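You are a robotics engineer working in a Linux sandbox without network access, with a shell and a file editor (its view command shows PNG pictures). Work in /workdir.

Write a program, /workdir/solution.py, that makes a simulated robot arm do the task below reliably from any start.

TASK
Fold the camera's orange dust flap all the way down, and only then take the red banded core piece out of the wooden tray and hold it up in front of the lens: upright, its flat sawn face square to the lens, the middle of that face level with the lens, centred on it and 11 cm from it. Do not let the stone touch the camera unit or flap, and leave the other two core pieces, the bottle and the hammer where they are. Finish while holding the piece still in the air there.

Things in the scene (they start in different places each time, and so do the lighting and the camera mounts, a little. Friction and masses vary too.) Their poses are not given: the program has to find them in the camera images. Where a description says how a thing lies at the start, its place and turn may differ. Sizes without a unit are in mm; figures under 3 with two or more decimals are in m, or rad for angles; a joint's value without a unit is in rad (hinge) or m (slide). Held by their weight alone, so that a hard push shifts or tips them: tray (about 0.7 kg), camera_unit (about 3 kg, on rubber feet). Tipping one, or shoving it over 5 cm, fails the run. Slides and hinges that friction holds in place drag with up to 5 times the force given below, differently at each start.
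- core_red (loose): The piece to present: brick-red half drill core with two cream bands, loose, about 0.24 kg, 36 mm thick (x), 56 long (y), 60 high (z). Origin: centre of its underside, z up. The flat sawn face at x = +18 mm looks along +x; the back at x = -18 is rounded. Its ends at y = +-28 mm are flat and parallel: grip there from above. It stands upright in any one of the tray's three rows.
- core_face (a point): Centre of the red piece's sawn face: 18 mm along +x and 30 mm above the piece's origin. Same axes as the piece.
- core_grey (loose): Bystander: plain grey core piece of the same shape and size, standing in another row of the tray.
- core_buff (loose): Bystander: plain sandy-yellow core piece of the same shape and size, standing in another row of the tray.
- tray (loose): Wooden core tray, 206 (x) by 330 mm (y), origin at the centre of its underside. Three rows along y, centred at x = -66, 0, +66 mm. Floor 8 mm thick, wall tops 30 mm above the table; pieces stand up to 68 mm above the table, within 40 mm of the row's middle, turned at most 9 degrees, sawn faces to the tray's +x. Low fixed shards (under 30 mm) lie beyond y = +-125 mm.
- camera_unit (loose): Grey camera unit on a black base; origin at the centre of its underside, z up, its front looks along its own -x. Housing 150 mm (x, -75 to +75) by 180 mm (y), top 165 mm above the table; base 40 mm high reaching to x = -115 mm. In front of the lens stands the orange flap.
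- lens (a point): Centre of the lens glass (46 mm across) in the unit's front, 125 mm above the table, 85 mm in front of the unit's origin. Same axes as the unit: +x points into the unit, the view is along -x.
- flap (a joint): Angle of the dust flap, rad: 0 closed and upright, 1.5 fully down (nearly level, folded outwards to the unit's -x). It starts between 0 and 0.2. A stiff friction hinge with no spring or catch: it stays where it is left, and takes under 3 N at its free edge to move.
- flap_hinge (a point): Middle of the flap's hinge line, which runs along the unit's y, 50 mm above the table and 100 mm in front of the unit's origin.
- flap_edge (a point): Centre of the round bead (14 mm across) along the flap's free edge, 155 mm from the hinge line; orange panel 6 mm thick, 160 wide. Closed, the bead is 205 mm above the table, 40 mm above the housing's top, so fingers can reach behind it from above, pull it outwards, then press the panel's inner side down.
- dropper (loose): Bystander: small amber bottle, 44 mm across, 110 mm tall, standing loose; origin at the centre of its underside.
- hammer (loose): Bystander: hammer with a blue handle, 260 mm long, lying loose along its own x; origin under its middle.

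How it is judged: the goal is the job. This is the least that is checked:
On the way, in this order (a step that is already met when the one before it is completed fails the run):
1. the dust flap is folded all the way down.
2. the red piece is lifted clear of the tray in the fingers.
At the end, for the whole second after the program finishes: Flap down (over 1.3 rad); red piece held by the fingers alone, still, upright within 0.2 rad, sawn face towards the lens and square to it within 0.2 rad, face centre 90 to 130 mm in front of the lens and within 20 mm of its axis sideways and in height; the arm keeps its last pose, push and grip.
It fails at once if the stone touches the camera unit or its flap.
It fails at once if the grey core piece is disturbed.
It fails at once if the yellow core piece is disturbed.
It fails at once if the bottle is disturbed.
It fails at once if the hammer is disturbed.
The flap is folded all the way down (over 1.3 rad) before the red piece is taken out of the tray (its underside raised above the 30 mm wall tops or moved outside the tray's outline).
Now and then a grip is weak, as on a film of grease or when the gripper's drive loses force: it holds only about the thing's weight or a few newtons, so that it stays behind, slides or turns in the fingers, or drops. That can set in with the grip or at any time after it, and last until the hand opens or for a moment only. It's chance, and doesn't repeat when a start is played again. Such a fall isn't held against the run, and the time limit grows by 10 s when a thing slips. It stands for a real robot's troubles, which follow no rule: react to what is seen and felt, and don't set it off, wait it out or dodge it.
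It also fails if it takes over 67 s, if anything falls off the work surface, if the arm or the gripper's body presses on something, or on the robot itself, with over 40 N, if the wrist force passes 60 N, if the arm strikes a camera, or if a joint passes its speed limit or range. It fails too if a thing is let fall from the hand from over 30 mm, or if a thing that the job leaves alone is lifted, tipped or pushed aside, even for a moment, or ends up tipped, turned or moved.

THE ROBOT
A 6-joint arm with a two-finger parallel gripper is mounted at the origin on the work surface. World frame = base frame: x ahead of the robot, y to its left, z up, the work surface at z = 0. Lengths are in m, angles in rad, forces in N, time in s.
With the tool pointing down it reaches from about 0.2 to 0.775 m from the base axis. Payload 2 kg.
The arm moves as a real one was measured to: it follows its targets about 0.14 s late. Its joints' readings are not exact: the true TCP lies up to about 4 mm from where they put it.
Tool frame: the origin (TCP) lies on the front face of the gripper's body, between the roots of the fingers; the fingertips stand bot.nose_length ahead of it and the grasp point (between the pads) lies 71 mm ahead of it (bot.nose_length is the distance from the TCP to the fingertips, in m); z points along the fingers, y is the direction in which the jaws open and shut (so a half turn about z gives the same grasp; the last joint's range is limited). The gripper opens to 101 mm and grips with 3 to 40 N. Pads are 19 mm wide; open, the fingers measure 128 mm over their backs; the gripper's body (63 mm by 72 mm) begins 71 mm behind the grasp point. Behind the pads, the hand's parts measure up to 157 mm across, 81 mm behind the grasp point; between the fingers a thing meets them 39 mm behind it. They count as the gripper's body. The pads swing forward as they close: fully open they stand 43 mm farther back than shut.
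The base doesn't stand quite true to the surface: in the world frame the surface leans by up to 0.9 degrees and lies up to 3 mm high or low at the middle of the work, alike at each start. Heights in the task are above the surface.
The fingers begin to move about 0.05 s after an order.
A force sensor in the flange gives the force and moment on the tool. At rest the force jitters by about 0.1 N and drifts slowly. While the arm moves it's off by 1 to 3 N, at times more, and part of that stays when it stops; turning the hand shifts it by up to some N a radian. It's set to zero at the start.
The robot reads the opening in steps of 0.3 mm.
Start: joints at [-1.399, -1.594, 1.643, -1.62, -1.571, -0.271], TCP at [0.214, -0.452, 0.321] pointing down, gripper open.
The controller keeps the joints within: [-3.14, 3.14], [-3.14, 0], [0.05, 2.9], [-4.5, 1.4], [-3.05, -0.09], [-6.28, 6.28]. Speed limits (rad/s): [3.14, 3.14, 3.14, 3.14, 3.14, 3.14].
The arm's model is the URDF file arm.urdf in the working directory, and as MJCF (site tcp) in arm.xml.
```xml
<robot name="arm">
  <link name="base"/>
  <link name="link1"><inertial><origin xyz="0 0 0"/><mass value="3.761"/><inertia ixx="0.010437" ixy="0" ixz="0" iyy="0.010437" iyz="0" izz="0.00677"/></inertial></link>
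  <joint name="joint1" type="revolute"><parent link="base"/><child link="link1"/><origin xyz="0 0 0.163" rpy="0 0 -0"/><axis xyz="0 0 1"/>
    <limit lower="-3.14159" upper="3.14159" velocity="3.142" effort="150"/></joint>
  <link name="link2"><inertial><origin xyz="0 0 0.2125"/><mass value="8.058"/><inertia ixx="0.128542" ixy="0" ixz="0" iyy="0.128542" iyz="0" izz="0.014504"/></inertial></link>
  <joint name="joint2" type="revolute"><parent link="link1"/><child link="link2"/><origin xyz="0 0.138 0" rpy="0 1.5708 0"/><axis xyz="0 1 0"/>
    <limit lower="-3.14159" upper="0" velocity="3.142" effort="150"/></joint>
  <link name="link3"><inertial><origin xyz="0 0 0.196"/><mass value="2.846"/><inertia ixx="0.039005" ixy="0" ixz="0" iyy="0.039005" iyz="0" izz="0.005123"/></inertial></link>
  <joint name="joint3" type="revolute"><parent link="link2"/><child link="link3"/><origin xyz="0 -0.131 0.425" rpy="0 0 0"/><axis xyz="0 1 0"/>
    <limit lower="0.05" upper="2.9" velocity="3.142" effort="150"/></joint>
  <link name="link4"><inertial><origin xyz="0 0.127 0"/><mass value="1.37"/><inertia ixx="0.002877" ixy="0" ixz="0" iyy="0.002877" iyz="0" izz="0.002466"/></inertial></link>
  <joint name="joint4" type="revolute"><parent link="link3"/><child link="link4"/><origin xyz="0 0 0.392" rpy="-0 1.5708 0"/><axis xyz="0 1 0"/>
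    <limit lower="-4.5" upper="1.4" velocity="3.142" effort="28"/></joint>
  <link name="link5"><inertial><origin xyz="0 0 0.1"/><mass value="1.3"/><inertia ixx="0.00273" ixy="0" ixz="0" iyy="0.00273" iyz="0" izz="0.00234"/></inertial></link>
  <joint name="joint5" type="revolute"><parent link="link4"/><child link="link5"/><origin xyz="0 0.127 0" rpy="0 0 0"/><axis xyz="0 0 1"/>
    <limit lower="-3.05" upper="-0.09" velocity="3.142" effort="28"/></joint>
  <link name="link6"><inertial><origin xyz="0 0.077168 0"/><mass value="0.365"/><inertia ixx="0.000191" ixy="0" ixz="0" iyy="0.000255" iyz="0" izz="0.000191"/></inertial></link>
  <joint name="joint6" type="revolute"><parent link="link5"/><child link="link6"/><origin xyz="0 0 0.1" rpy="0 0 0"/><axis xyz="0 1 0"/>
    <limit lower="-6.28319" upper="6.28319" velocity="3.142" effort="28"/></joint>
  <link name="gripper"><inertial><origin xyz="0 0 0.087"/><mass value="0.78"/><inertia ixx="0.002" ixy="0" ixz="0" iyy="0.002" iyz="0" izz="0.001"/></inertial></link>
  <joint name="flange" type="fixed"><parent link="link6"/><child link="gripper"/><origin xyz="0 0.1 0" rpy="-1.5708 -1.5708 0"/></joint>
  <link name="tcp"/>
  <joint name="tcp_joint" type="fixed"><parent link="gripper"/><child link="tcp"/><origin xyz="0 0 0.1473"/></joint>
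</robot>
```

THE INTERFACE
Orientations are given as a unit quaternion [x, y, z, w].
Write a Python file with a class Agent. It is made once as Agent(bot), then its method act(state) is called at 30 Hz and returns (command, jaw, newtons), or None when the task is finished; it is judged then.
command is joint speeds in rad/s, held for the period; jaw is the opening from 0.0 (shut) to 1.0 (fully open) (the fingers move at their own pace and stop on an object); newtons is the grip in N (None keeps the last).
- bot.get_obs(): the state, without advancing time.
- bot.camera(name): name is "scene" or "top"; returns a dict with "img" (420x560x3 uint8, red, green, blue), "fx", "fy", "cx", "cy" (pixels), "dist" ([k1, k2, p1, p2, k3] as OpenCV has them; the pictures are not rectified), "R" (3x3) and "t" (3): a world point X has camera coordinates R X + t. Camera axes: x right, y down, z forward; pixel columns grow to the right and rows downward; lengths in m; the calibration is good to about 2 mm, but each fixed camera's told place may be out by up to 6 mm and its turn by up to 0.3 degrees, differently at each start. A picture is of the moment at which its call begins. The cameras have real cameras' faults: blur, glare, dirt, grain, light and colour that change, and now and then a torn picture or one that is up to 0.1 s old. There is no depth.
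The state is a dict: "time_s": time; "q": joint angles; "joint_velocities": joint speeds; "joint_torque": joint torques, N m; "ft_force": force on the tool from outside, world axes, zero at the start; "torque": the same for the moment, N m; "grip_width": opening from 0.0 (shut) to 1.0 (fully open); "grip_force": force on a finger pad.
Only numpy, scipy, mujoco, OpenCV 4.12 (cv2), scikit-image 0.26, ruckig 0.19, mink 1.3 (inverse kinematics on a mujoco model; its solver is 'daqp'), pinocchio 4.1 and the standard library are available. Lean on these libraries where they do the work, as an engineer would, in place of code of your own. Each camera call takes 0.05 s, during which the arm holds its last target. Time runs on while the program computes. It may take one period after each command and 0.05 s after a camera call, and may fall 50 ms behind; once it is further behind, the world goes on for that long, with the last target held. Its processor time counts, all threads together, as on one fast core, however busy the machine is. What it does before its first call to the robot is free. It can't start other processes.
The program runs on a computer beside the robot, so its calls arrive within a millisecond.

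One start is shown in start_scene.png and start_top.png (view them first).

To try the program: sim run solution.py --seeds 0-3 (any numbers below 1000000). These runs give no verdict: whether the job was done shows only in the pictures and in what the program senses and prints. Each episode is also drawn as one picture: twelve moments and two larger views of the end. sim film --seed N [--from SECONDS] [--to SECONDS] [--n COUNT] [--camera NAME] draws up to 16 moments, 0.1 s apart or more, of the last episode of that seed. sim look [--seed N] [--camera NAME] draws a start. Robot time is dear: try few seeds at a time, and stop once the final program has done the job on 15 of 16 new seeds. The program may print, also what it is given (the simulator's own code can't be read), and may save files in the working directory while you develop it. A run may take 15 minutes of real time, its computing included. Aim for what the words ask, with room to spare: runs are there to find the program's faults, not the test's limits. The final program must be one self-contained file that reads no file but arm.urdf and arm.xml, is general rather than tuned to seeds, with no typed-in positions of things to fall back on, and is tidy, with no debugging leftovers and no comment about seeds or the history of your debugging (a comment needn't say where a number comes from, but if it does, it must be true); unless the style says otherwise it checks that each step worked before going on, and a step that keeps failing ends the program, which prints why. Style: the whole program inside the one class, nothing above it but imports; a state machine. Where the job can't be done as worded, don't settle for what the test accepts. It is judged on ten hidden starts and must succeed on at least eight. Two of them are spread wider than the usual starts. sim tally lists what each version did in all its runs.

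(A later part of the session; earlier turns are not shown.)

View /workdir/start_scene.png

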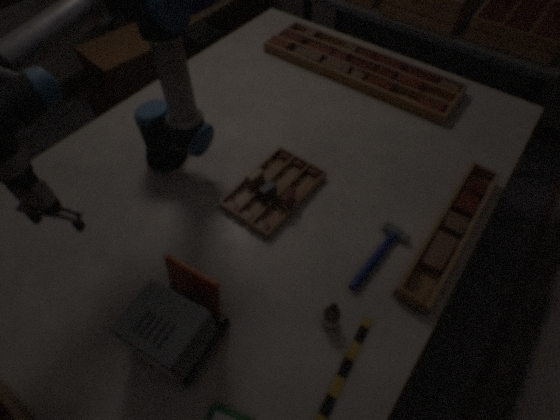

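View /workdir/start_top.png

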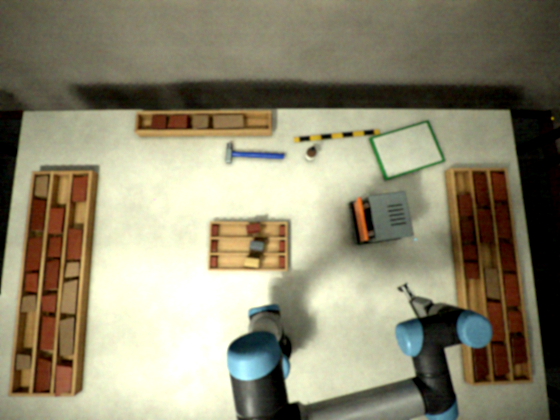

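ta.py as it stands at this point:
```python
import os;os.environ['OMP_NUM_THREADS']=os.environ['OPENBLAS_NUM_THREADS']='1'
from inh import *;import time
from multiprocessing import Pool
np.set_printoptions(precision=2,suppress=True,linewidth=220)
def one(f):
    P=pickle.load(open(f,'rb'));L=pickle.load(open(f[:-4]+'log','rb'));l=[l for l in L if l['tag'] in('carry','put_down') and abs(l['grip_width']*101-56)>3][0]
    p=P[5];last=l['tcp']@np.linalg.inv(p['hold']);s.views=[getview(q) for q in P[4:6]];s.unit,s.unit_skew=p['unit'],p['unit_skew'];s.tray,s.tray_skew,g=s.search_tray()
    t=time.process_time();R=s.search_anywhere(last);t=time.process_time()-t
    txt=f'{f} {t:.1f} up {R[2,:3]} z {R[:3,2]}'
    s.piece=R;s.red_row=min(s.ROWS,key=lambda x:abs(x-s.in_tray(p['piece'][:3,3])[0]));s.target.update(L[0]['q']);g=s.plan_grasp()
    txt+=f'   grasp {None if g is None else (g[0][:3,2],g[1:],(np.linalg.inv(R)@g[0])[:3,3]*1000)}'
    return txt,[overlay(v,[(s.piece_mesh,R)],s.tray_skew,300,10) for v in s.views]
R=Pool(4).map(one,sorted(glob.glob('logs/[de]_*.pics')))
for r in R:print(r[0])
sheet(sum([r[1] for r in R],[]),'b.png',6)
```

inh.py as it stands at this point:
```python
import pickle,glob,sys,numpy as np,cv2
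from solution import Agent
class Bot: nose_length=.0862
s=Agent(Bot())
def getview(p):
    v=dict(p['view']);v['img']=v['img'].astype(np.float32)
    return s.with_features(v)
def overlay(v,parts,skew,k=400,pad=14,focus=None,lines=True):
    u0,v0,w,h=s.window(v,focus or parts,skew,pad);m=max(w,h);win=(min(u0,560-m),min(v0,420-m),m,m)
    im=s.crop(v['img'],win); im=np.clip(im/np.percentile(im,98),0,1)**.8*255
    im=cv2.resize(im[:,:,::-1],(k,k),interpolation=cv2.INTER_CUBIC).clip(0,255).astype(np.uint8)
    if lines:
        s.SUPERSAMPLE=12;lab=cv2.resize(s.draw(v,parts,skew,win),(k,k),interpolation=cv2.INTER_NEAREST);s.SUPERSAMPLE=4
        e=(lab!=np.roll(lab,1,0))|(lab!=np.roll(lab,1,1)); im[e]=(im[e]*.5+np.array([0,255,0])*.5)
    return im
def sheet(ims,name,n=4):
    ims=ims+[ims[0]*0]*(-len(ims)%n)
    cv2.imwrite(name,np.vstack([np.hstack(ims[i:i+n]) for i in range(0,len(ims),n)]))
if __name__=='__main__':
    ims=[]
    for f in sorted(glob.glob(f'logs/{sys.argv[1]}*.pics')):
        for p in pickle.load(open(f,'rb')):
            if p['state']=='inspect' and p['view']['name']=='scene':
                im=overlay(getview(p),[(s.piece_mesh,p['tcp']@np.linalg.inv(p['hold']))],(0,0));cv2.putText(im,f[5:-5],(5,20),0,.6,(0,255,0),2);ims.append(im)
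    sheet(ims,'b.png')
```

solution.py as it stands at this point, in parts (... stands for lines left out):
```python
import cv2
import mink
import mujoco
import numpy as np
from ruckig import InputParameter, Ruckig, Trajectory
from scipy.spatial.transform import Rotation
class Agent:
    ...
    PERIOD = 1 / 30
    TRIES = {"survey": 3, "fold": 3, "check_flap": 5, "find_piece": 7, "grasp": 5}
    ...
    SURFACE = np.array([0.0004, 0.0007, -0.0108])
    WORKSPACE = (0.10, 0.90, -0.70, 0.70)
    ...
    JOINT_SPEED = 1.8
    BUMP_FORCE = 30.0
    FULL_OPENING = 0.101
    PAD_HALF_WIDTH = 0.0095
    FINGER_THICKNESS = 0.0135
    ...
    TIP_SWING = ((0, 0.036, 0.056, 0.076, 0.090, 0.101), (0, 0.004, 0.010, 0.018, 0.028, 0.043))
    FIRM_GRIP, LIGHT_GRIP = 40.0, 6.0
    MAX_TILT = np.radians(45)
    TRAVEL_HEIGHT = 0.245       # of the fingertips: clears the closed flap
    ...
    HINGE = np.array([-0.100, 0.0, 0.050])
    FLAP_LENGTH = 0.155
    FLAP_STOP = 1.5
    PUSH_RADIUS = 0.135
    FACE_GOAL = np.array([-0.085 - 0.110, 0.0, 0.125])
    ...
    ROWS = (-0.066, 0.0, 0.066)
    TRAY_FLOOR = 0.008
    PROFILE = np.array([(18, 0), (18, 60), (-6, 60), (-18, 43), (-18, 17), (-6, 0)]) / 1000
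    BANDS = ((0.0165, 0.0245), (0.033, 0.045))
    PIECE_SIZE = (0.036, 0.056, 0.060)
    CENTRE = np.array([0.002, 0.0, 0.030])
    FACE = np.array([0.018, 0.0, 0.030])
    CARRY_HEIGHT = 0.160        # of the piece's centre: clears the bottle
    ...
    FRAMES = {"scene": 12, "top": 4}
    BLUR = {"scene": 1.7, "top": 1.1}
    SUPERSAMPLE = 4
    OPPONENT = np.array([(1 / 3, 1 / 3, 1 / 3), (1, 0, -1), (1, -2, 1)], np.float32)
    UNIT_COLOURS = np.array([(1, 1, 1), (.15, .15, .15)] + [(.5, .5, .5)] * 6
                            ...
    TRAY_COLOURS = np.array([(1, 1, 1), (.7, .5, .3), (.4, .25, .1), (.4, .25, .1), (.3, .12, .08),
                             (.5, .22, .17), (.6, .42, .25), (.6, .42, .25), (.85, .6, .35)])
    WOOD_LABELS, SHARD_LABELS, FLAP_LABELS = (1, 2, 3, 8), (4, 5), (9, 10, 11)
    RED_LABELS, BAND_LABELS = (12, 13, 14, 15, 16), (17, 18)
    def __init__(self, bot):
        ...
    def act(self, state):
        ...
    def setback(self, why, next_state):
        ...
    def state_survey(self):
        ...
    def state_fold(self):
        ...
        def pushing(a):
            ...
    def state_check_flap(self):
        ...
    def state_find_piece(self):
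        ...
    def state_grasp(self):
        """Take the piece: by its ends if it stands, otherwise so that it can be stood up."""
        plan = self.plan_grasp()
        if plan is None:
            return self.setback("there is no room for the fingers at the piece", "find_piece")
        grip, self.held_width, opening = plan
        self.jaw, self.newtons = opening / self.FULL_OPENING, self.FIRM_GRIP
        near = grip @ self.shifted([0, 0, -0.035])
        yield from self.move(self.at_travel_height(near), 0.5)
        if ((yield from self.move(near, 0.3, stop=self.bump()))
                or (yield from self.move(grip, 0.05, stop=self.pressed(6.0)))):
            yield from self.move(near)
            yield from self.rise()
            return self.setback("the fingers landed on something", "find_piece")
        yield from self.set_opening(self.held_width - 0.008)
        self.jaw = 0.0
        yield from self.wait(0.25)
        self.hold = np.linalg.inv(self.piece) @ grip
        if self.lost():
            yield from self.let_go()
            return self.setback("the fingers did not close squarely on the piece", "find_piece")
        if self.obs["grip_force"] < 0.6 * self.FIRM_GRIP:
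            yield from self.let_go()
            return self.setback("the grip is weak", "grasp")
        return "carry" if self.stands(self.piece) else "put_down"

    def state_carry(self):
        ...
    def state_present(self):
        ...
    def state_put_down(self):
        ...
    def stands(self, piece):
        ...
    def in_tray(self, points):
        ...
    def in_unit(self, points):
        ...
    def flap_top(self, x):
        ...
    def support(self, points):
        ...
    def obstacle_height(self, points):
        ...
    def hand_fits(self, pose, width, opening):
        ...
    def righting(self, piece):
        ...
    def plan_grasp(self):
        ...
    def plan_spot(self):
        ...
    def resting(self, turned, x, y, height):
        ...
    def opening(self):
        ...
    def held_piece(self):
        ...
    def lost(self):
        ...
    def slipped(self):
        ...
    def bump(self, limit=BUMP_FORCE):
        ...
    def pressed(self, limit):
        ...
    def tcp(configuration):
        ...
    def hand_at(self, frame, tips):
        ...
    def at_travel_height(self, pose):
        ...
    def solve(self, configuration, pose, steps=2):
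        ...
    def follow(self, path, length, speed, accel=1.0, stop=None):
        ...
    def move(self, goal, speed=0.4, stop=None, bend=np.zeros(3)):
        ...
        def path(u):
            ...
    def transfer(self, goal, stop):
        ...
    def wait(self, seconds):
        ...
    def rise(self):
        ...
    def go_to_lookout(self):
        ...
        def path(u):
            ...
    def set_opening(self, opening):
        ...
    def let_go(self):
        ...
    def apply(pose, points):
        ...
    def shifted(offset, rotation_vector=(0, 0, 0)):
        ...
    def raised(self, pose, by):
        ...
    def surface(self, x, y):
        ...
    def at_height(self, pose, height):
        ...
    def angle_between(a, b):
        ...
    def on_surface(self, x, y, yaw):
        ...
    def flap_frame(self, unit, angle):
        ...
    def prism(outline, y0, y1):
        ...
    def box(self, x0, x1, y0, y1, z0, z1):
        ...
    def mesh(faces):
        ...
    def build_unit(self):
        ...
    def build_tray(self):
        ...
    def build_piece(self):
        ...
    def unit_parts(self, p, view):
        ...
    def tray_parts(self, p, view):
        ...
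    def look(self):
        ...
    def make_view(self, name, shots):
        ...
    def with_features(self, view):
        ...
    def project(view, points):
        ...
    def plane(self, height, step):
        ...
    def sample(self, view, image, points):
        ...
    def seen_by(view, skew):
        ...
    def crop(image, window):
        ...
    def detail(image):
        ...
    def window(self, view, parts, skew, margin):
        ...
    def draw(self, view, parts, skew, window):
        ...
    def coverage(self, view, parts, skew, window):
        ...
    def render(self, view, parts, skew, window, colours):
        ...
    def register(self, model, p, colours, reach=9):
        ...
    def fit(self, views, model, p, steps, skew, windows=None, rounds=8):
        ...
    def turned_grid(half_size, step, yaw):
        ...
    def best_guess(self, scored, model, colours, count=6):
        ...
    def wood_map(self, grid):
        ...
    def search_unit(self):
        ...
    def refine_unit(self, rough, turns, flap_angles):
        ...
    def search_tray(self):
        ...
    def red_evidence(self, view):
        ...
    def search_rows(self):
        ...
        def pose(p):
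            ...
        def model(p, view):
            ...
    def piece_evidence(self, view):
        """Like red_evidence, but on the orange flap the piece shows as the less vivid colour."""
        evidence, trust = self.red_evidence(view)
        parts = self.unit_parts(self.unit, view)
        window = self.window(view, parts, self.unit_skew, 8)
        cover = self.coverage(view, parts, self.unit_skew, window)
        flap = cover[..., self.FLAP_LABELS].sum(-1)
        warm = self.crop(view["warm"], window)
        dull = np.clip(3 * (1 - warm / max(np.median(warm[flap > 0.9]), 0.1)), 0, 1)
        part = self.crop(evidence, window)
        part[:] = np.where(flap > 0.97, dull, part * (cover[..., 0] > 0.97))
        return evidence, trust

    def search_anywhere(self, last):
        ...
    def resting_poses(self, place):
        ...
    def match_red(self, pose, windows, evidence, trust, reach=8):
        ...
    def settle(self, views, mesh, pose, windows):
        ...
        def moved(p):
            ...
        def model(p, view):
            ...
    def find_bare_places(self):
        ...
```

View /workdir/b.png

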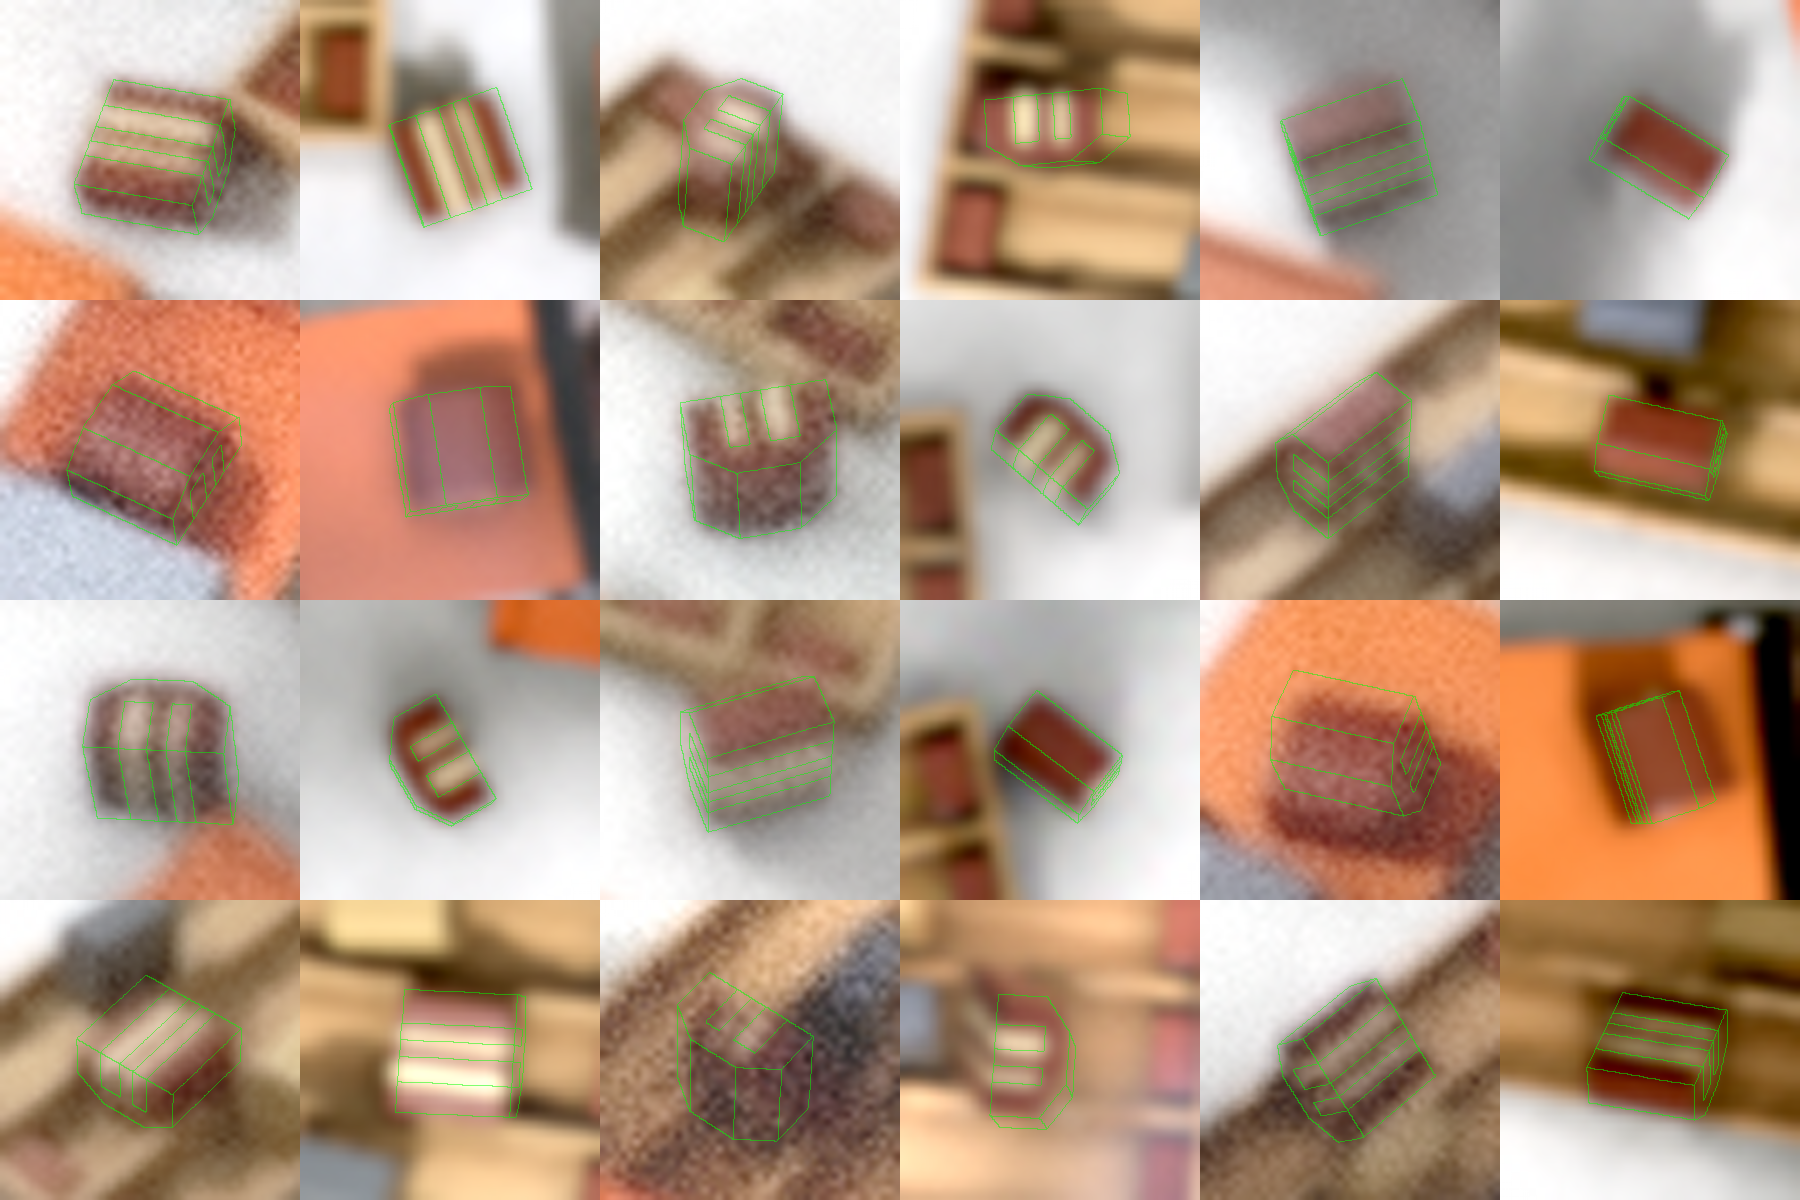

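```bash
cd /workdir; python - <<'E'
s=open('solution.py').read()
def rep(a,b,n=1):
    global s
    assert a in s,a
    s=s.replace(a,b)
rep('''        warm = self.crop(view["warm"], window)
        dull = np.clip(3 * (1 - warm / max(np.median(warm[flap > 0.9]), 0.1)), 0, 1)
''','''        yellow = self.crop(view["warm"] - view["red"], window)
        dull = np.clip(2.5 * (1 - yellow / max(np.median(yellow[flap > 0.9]), 0.1)), 0, 1)
''')
rep("as the less vivid colour","as the less yellow")
rep('''        return "carry" if self.stands(self.piece) else "put_down"
''','''        # Against the flap it is seen too poorly to be sure that it stands.
        on_flap = self.support(self.piece[:3, 3]) > self.TRAY_FLOOR
        return "carry" if self.stands(self.piece) and not on_flap else "put_down"
''')
open('solution.py','w').write(s)
E
python ta.py | grep -E '531298|e_399' | cut -c1-70
cat > drop.txt <<'E'

_B=Agent
class Agent(_B):
    t0=None
    def act(s,st):
        r=super().act(st)
        if r is None: return r
        if s.state=='carry' and s.t0 is None:
            s.t0=st['time_s']+WHEN[int(s.unit[0]*1000)//10]; print('drop at',s.t0)
        if s.t0 and s.t0<st['time_s']<s.t0+.2: return r[0],.7,r[2]
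        return r
E
(cat solution.py; echo "RUN='f';WHEN={56:2.03,53:1.85,40:.15,39:.15,42:.8}"; cat hook.txt drop.txt) > dev.py; sim run dev.py --seeds 33,34,36,40 | grep -v '^  printed' | sed 's/(forces smoothed.*limit)//'
```

```text
logs/d_531298.pics 0.4 up [1. 0. 0.] z [-0.16  0.99  0.  ]   grasp (ar
logs/e_399381.pics 0.3 up [-1.  0.  0.] z [ 0.35 -0.94  0.  ]   grasp 
logs/e_531298.pics 0.6 up [0. 1. 0.] z [ 1.   -0.05  0.  ]   grasp Non
seed 33: ran (65.71 s, 2.81 s of it while the program computed)
  peaks : {'wrist_N': 16.04, 'joint_speed': 0.58}
    log f_560333
    0.0 survey [ 0.561 -0.333 -1.71   0.121] [ 0.001 -0.001]
    11.6 check_flap [ 0.562 -0.333 -1.706  1.506] [ 0.001 -0.   ]
    17.9 grasp [ 0.535  0.231 -0.152] [0.464 0.234 0.006] up [ 0.003 -0.01   1.   ] w 55.6 tilt 0.01 -> carry
    drop at 19.880000000000003
    19.9 s, carry: the piece slipped
    21.9 s, put_down: the piece fell from the fingers
    21.9 put_down [0.507 0.007 0.332]
    29.9 grasp [ 0.535  0.232 -0.152] [0.547 0.026 0.028] up [ 0. -1.  0.] w 34.2 tilt 0.00 -> put_down
    36.2 put_down [ 0.42  -0.02   0.332]
    44.1 grasp [ 0.535  0.231 -0.152] [ 0.391 -0.026  0.029] up [ 0. -1.  0.] w 34.5 tilt 0.79 -> put_down
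    51.3 put_down [0.226 0.205 0.33 ]
    60.5 grasp [ 0.535  0.232 -0.151] [ 0.302  0.186 -0.001] up [0. 0. 1.] w 55.6 tilt 0.00 -> carry
    Done.
    width 55.4-55.6 force 38.9-42.0 Fz end -2.7
seed 34: ran (33.13 s, 1.47 s of it while the program computed)
  peaks : {'wrist_N': 16.1, 'joint_speed': 0.45}
    log f_399381
    0.0 survey [ 0.4   -0.382 -1.489  0.087] [ 0.001 -0.002]
    10.8 check_flap [ 0.401 -0.384 -1.472  1.523] [ 0.002 -0.003]
    17.0 grasp [0.504 0.162 0.013] [0.497 0.192 0.007] up [-0.    -0.011  1.   ] w 55.6 tilt 0.01 -> carry
    drop at 17.1417
    17.2 s, carry: the piece slipped
    19.4 s, put_down: the piece fell from the fingers
    19.4 put_down [0.499 0.194 0.33 ]
    28.0 grasp [0.504 0.162 0.014] [0.497 0.193 0.007] up [0. 0. 1.] w 55.6 tilt 0.00 -> carry
    Done.
    width 55.4-55.6 force 39.8-41.9 Fz end -2.3
seed 36: ran (52.77 s, 2.3 s of it while the program computed)
  peaks : {'wrist_N': 15.34, 'joint_speed': 0.6}
    log f_421486
    0.0 survey [ 0.422 -0.486 -1.63   0.125] [-0.    -0.004]
    10.8 check_flap [ 0.422 -0.489 -1.615  1.523] [ 0.    -0.005]
    17.3 grasp [ 0.425  0.254 -0.129] [0.437 0.319 0.005] up [ 0.003 -0.01   1.   ] w 55.9 tilt 0.01 -> carry
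    drop at 18.0667
    18.2 s, carry: the piece slipped
    20.1 s, put_down: the piece fell from the fingers
    20.1 put_down [0.438 0.32  0.328]
    29.7 grasp [ 0.425  0.255 -0.128] [0.438 0.323 0.052] up [ 0. -1.  0.] w 35.4 tilt 0.79 -> put_down
    36.5 put_down [0.273 0.422 0.327]
    46.2 grasp [ 0.425  0.255 -0.127] [ 0.257  0.516 -0.005] up [0. 0. 1.] w 56.2 tilt 0.00 -> carry
    Done.
    width 55.9-56.2 force 38.3-41.6 Fz end -2.2
seed 40: ran (59.74 s, 4.61 s of it while the program computed)
  peaks : {'wrist_N': 28.94, 'joint_speed': 0.56}
    log f_535459
    0.0 survey [ 0.535 -0.46  -1.818  0.124] [-0.004 -0.005]
    11.4 check_flap [ 0.535 -0.462 -1.813  1.495] [-0.005 -0.005]
    17.5 grasp [0.504 0.095 0.051] [0.498 0.07  0.008] up [-0.    -0.011  1.   ] w 55.4 tilt 0.01 -> carry
    drop at 19.3167
    19.4 s, carry: the piece slipped
    21.3 s, put_down: the piece fell from the fingers
    21.3 put_down [ 0.534 -0.125  0.333]
    29.5 s, grasp: the fingers landed on something
    29.5 grasp [0.504 0.095 0.049] [ 0.528 -0.137  0.02 ] up [1. 0. 0.] w 86.0 tilt 0.79 -> find_piece
    38.0 s, grasp: the fingers landed on something
    38.0 grasp [0.505 0.093 0.054] [ 0.527 -0.14   0.02 ] up [1. 0. 0.] w 86.0 tilt 0.79 -> find_piece
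    46.5 s, grasp: the fingers landed on something
    46.5 grasp [0.506 0.091 0.058] [ 0.525 -0.143  0.02 ] up [1. 0. 0.] w 86.0 tilt 0.79 -> find_piece
    55.1 s, grasp: the fingers landed on something
    55.1 grasp [0.506 0.089 0.059] [ 0.524 -0.144  0.02 ] up [1. 0. 0.] w 86.0 tilt 0.79 -> find_piece
    Giving up: the fingers landed on something.
    width 55.4-55.4 force 41.3-41.9 Fz end -0.1
seed 33 drawn, picture: /workdir/pics/film_105_33.png
seed 34 drawn, picture: /workdir/pics/film_105_34.png
seed 36 drawn, picture: /workdir/pics/film_105_36.png
seed 40 drawn, picture: /workdir/pics/film_105_40.png
4 run
```

```bash
cd /workdir; sim film --seed 40 --from 27.2 --to 28.4 --n 4; python - <<'E'
from inh import *
np.set_printoptions(precision=3,suppress=True)
L=pickle.load(open('logs/f_535459.log','rb'));P=pickle.load(open('logs/f_535459.pics','rb'));p=P[6];s.tray=p['tray'];s.unit=p['unit']
for l in L:
    if 27.4<l['time_s']<28.6:
        print('%.2f'%l['time_s'],l['ft_force'],l['torque'],s.in_tray(l['tcp'][:3,3]),'%.1f'%l['grip_force'])
print(np.linalg.inv(s.on_surface(*s.tray))@l['tcp'],s.in_tray(s.apply(p['piece'],s.CENTRE)))
E
```

```text
picture: /workdir/pics/part_2_40.png
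27.43 [-1.072  1.791 -1.196] [ 1.026  0.596 -0.021] [-0.034 -0.144  0.093] 0.0
27.46 [-0.889  1.904 -0.917] [ 1.028  0.595 -0.021] [-0.034 -0.144  0.092] 0.0
27.49 [-0.484  1.017 -0.942] [ 1.021  0.596 -0.02 ] [-0.033 -0.145  0.091] 0.0
27.52 [-1.106  0.84  -0.736] [ 1.019  0.6   -0.018] [-0.033 -0.146  0.09 ] 0.0
27.56 [-0.767  0.966 -1.043] [ 1.031  0.597 -0.015] [-0.032 -0.147  0.089] 0.0
27.59 [-1.016  0.865 -1.515] [ 1.021  0.598 -0.005] [-0.032 -0.148  0.087] 0.0
27.62 [-1.283  0.471 -0.471] [ 1.027  0.597 -0.004] [-0.031 -0.149  0.086] 0.0
27.66 [-1.356  1.295 -0.362] [ 1.017  0.597 -0.012] [-0.031 -0.15   0.085] 0.0
27.69 [-1.876  2.288 -0.445] [ 1.016  0.597 -0.006] [-0.03  -0.151  0.084] 0.0
27.73 [-1.591  1.58  -0.96 ] [1.016 0.598 0.002] [-0.029 -0.152  0.083] 0.0
27.76 [-1.621  1.424 -1.548] [ 1.019  0.597 -0.003] [-0.029 -0.154  0.081] 0.0
27.79 [-1.107  1.246 -0.605] [ 1.042  0.596 -0.016] [-0.028 -0.155  0.08 ] 0.0
27.82 [-1.231  1.611 -0.03 ] [ 1.034  0.6   -0.008] [-0.028 -0.156  0.079] 0.2
27.86 [-4.023  8.343 12.742] [ 0.309 -0.734  0.441] [-0.027 -0.157  0.078] 6.3
27.89 [-4.564  8.914 18.806] [-0.546 -1.536  0.446] [-0.026 -0.158  0.078] 9.6
27.93 [-4.171  8.4   23.497] [-1.399 -2.341  0.448] [-0.025 -0.159  0.077] 12.3
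27.96 [-4.411  8.707 26.507] [-1.793 -2.766  0.48 ] [-0.025 -0.16   0.077] 13.9
27.99 [-4.52   8.607 27.69 ] [-1.94  -2.913  0.497] [-0.024 -0.16   0.077] 14.5
28.02 [-3.461  7.073 25.235] [-1.878 -2.823  0.464] [-0.024 -0.16   0.077] 13.2
28.06 [ 4.696 -0.121 15.557] [-2.101 -3.135  0.532] [-0.025 -0.16   0.077] 8.2
28.09 [ 1.431 -3.837  8.286] [-1.543 -1.512 -0.211] [-0.025 -0.159  0.078] 4.9
28.12 [-0.344 -1.532  0.735] [ 0.024 -0.039 -0.211] [-0.026 -0.158  0.079] 1.3
28.16 [-1.482  1.154 -2.945] [ 1.086  0.647 -0.022] [-0.028 -0.156  0.08 ] 0.0
28.19 [-0.465  1.01  -0.874] [ 1.058  0.622 -0.028] [-0.029 -0.154  0.081] 0.0
28.23 [-0.287  0.288 -0.531] [ 1.023  0.596 -0.009] [-0.03  -0.152  0.084] 0.0
28.26 [-2.05   2.394 -1.36 ] [ 1.018  0.584 -0.001] [-0.031 -0.149  0.086] 0.0
28.29 [-1.419  2.096 -1.482] [1.014 0.581 0.019] [-0.032 -0.147  0.089] 0.0
28.32 [-0.626  1.931 -0.388] [ 1.017  0.597 -0.008] [-0.033 -0.146  0.091] 0.0
28.36 [-1.647  1.794 -0.569] [ 1.017  0.587 -0.009] [-0.034 -0.144  0.092] 0.0
28.39 [-1.608  1.711 -0.745] [ 1.024  0.584 -0.001] [-0.034 -0.143  0.093] 0.0
28.43 [-1.197  1.512 -0.887] [1.008 0.586 0.008] [-0.034 -0.143  0.094] 0.0
28.46 [-1.233  1.851 -1.524] [ 1.024  0.578 -0.001] [-0.035 -0.142  0.095] 0.0
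28.49 [-1.09   1.422 -1.616] [1.036 0.596 0.005] [-0.035 -0.142  0.095] 0.0
28.52 [-1.045  1.367 -1.037] [ 1.064  0.624 -0.009] [-0.035 -0.142  0.096] 0.0
28.56 [-1.695  1.809 -1.534] [ 1.082  0.622 -0.016] [-0.035 -0.142  0.097] 0.0
28.59 [-1.868  1.721 -1.628] [ 1.091  0.635 -0.009] [-0.035 -0.142  0.098] 0.0
[[ 0.383 -0.924 -0.001 -0.316]
 [-0.924 -0.383  0.01  -0.536]
 [-0.01  -0.003 -1.     0.316]
 [ 0.     0.     0.     1.   ]] [-0.001 -0.207  0.02 ]
```

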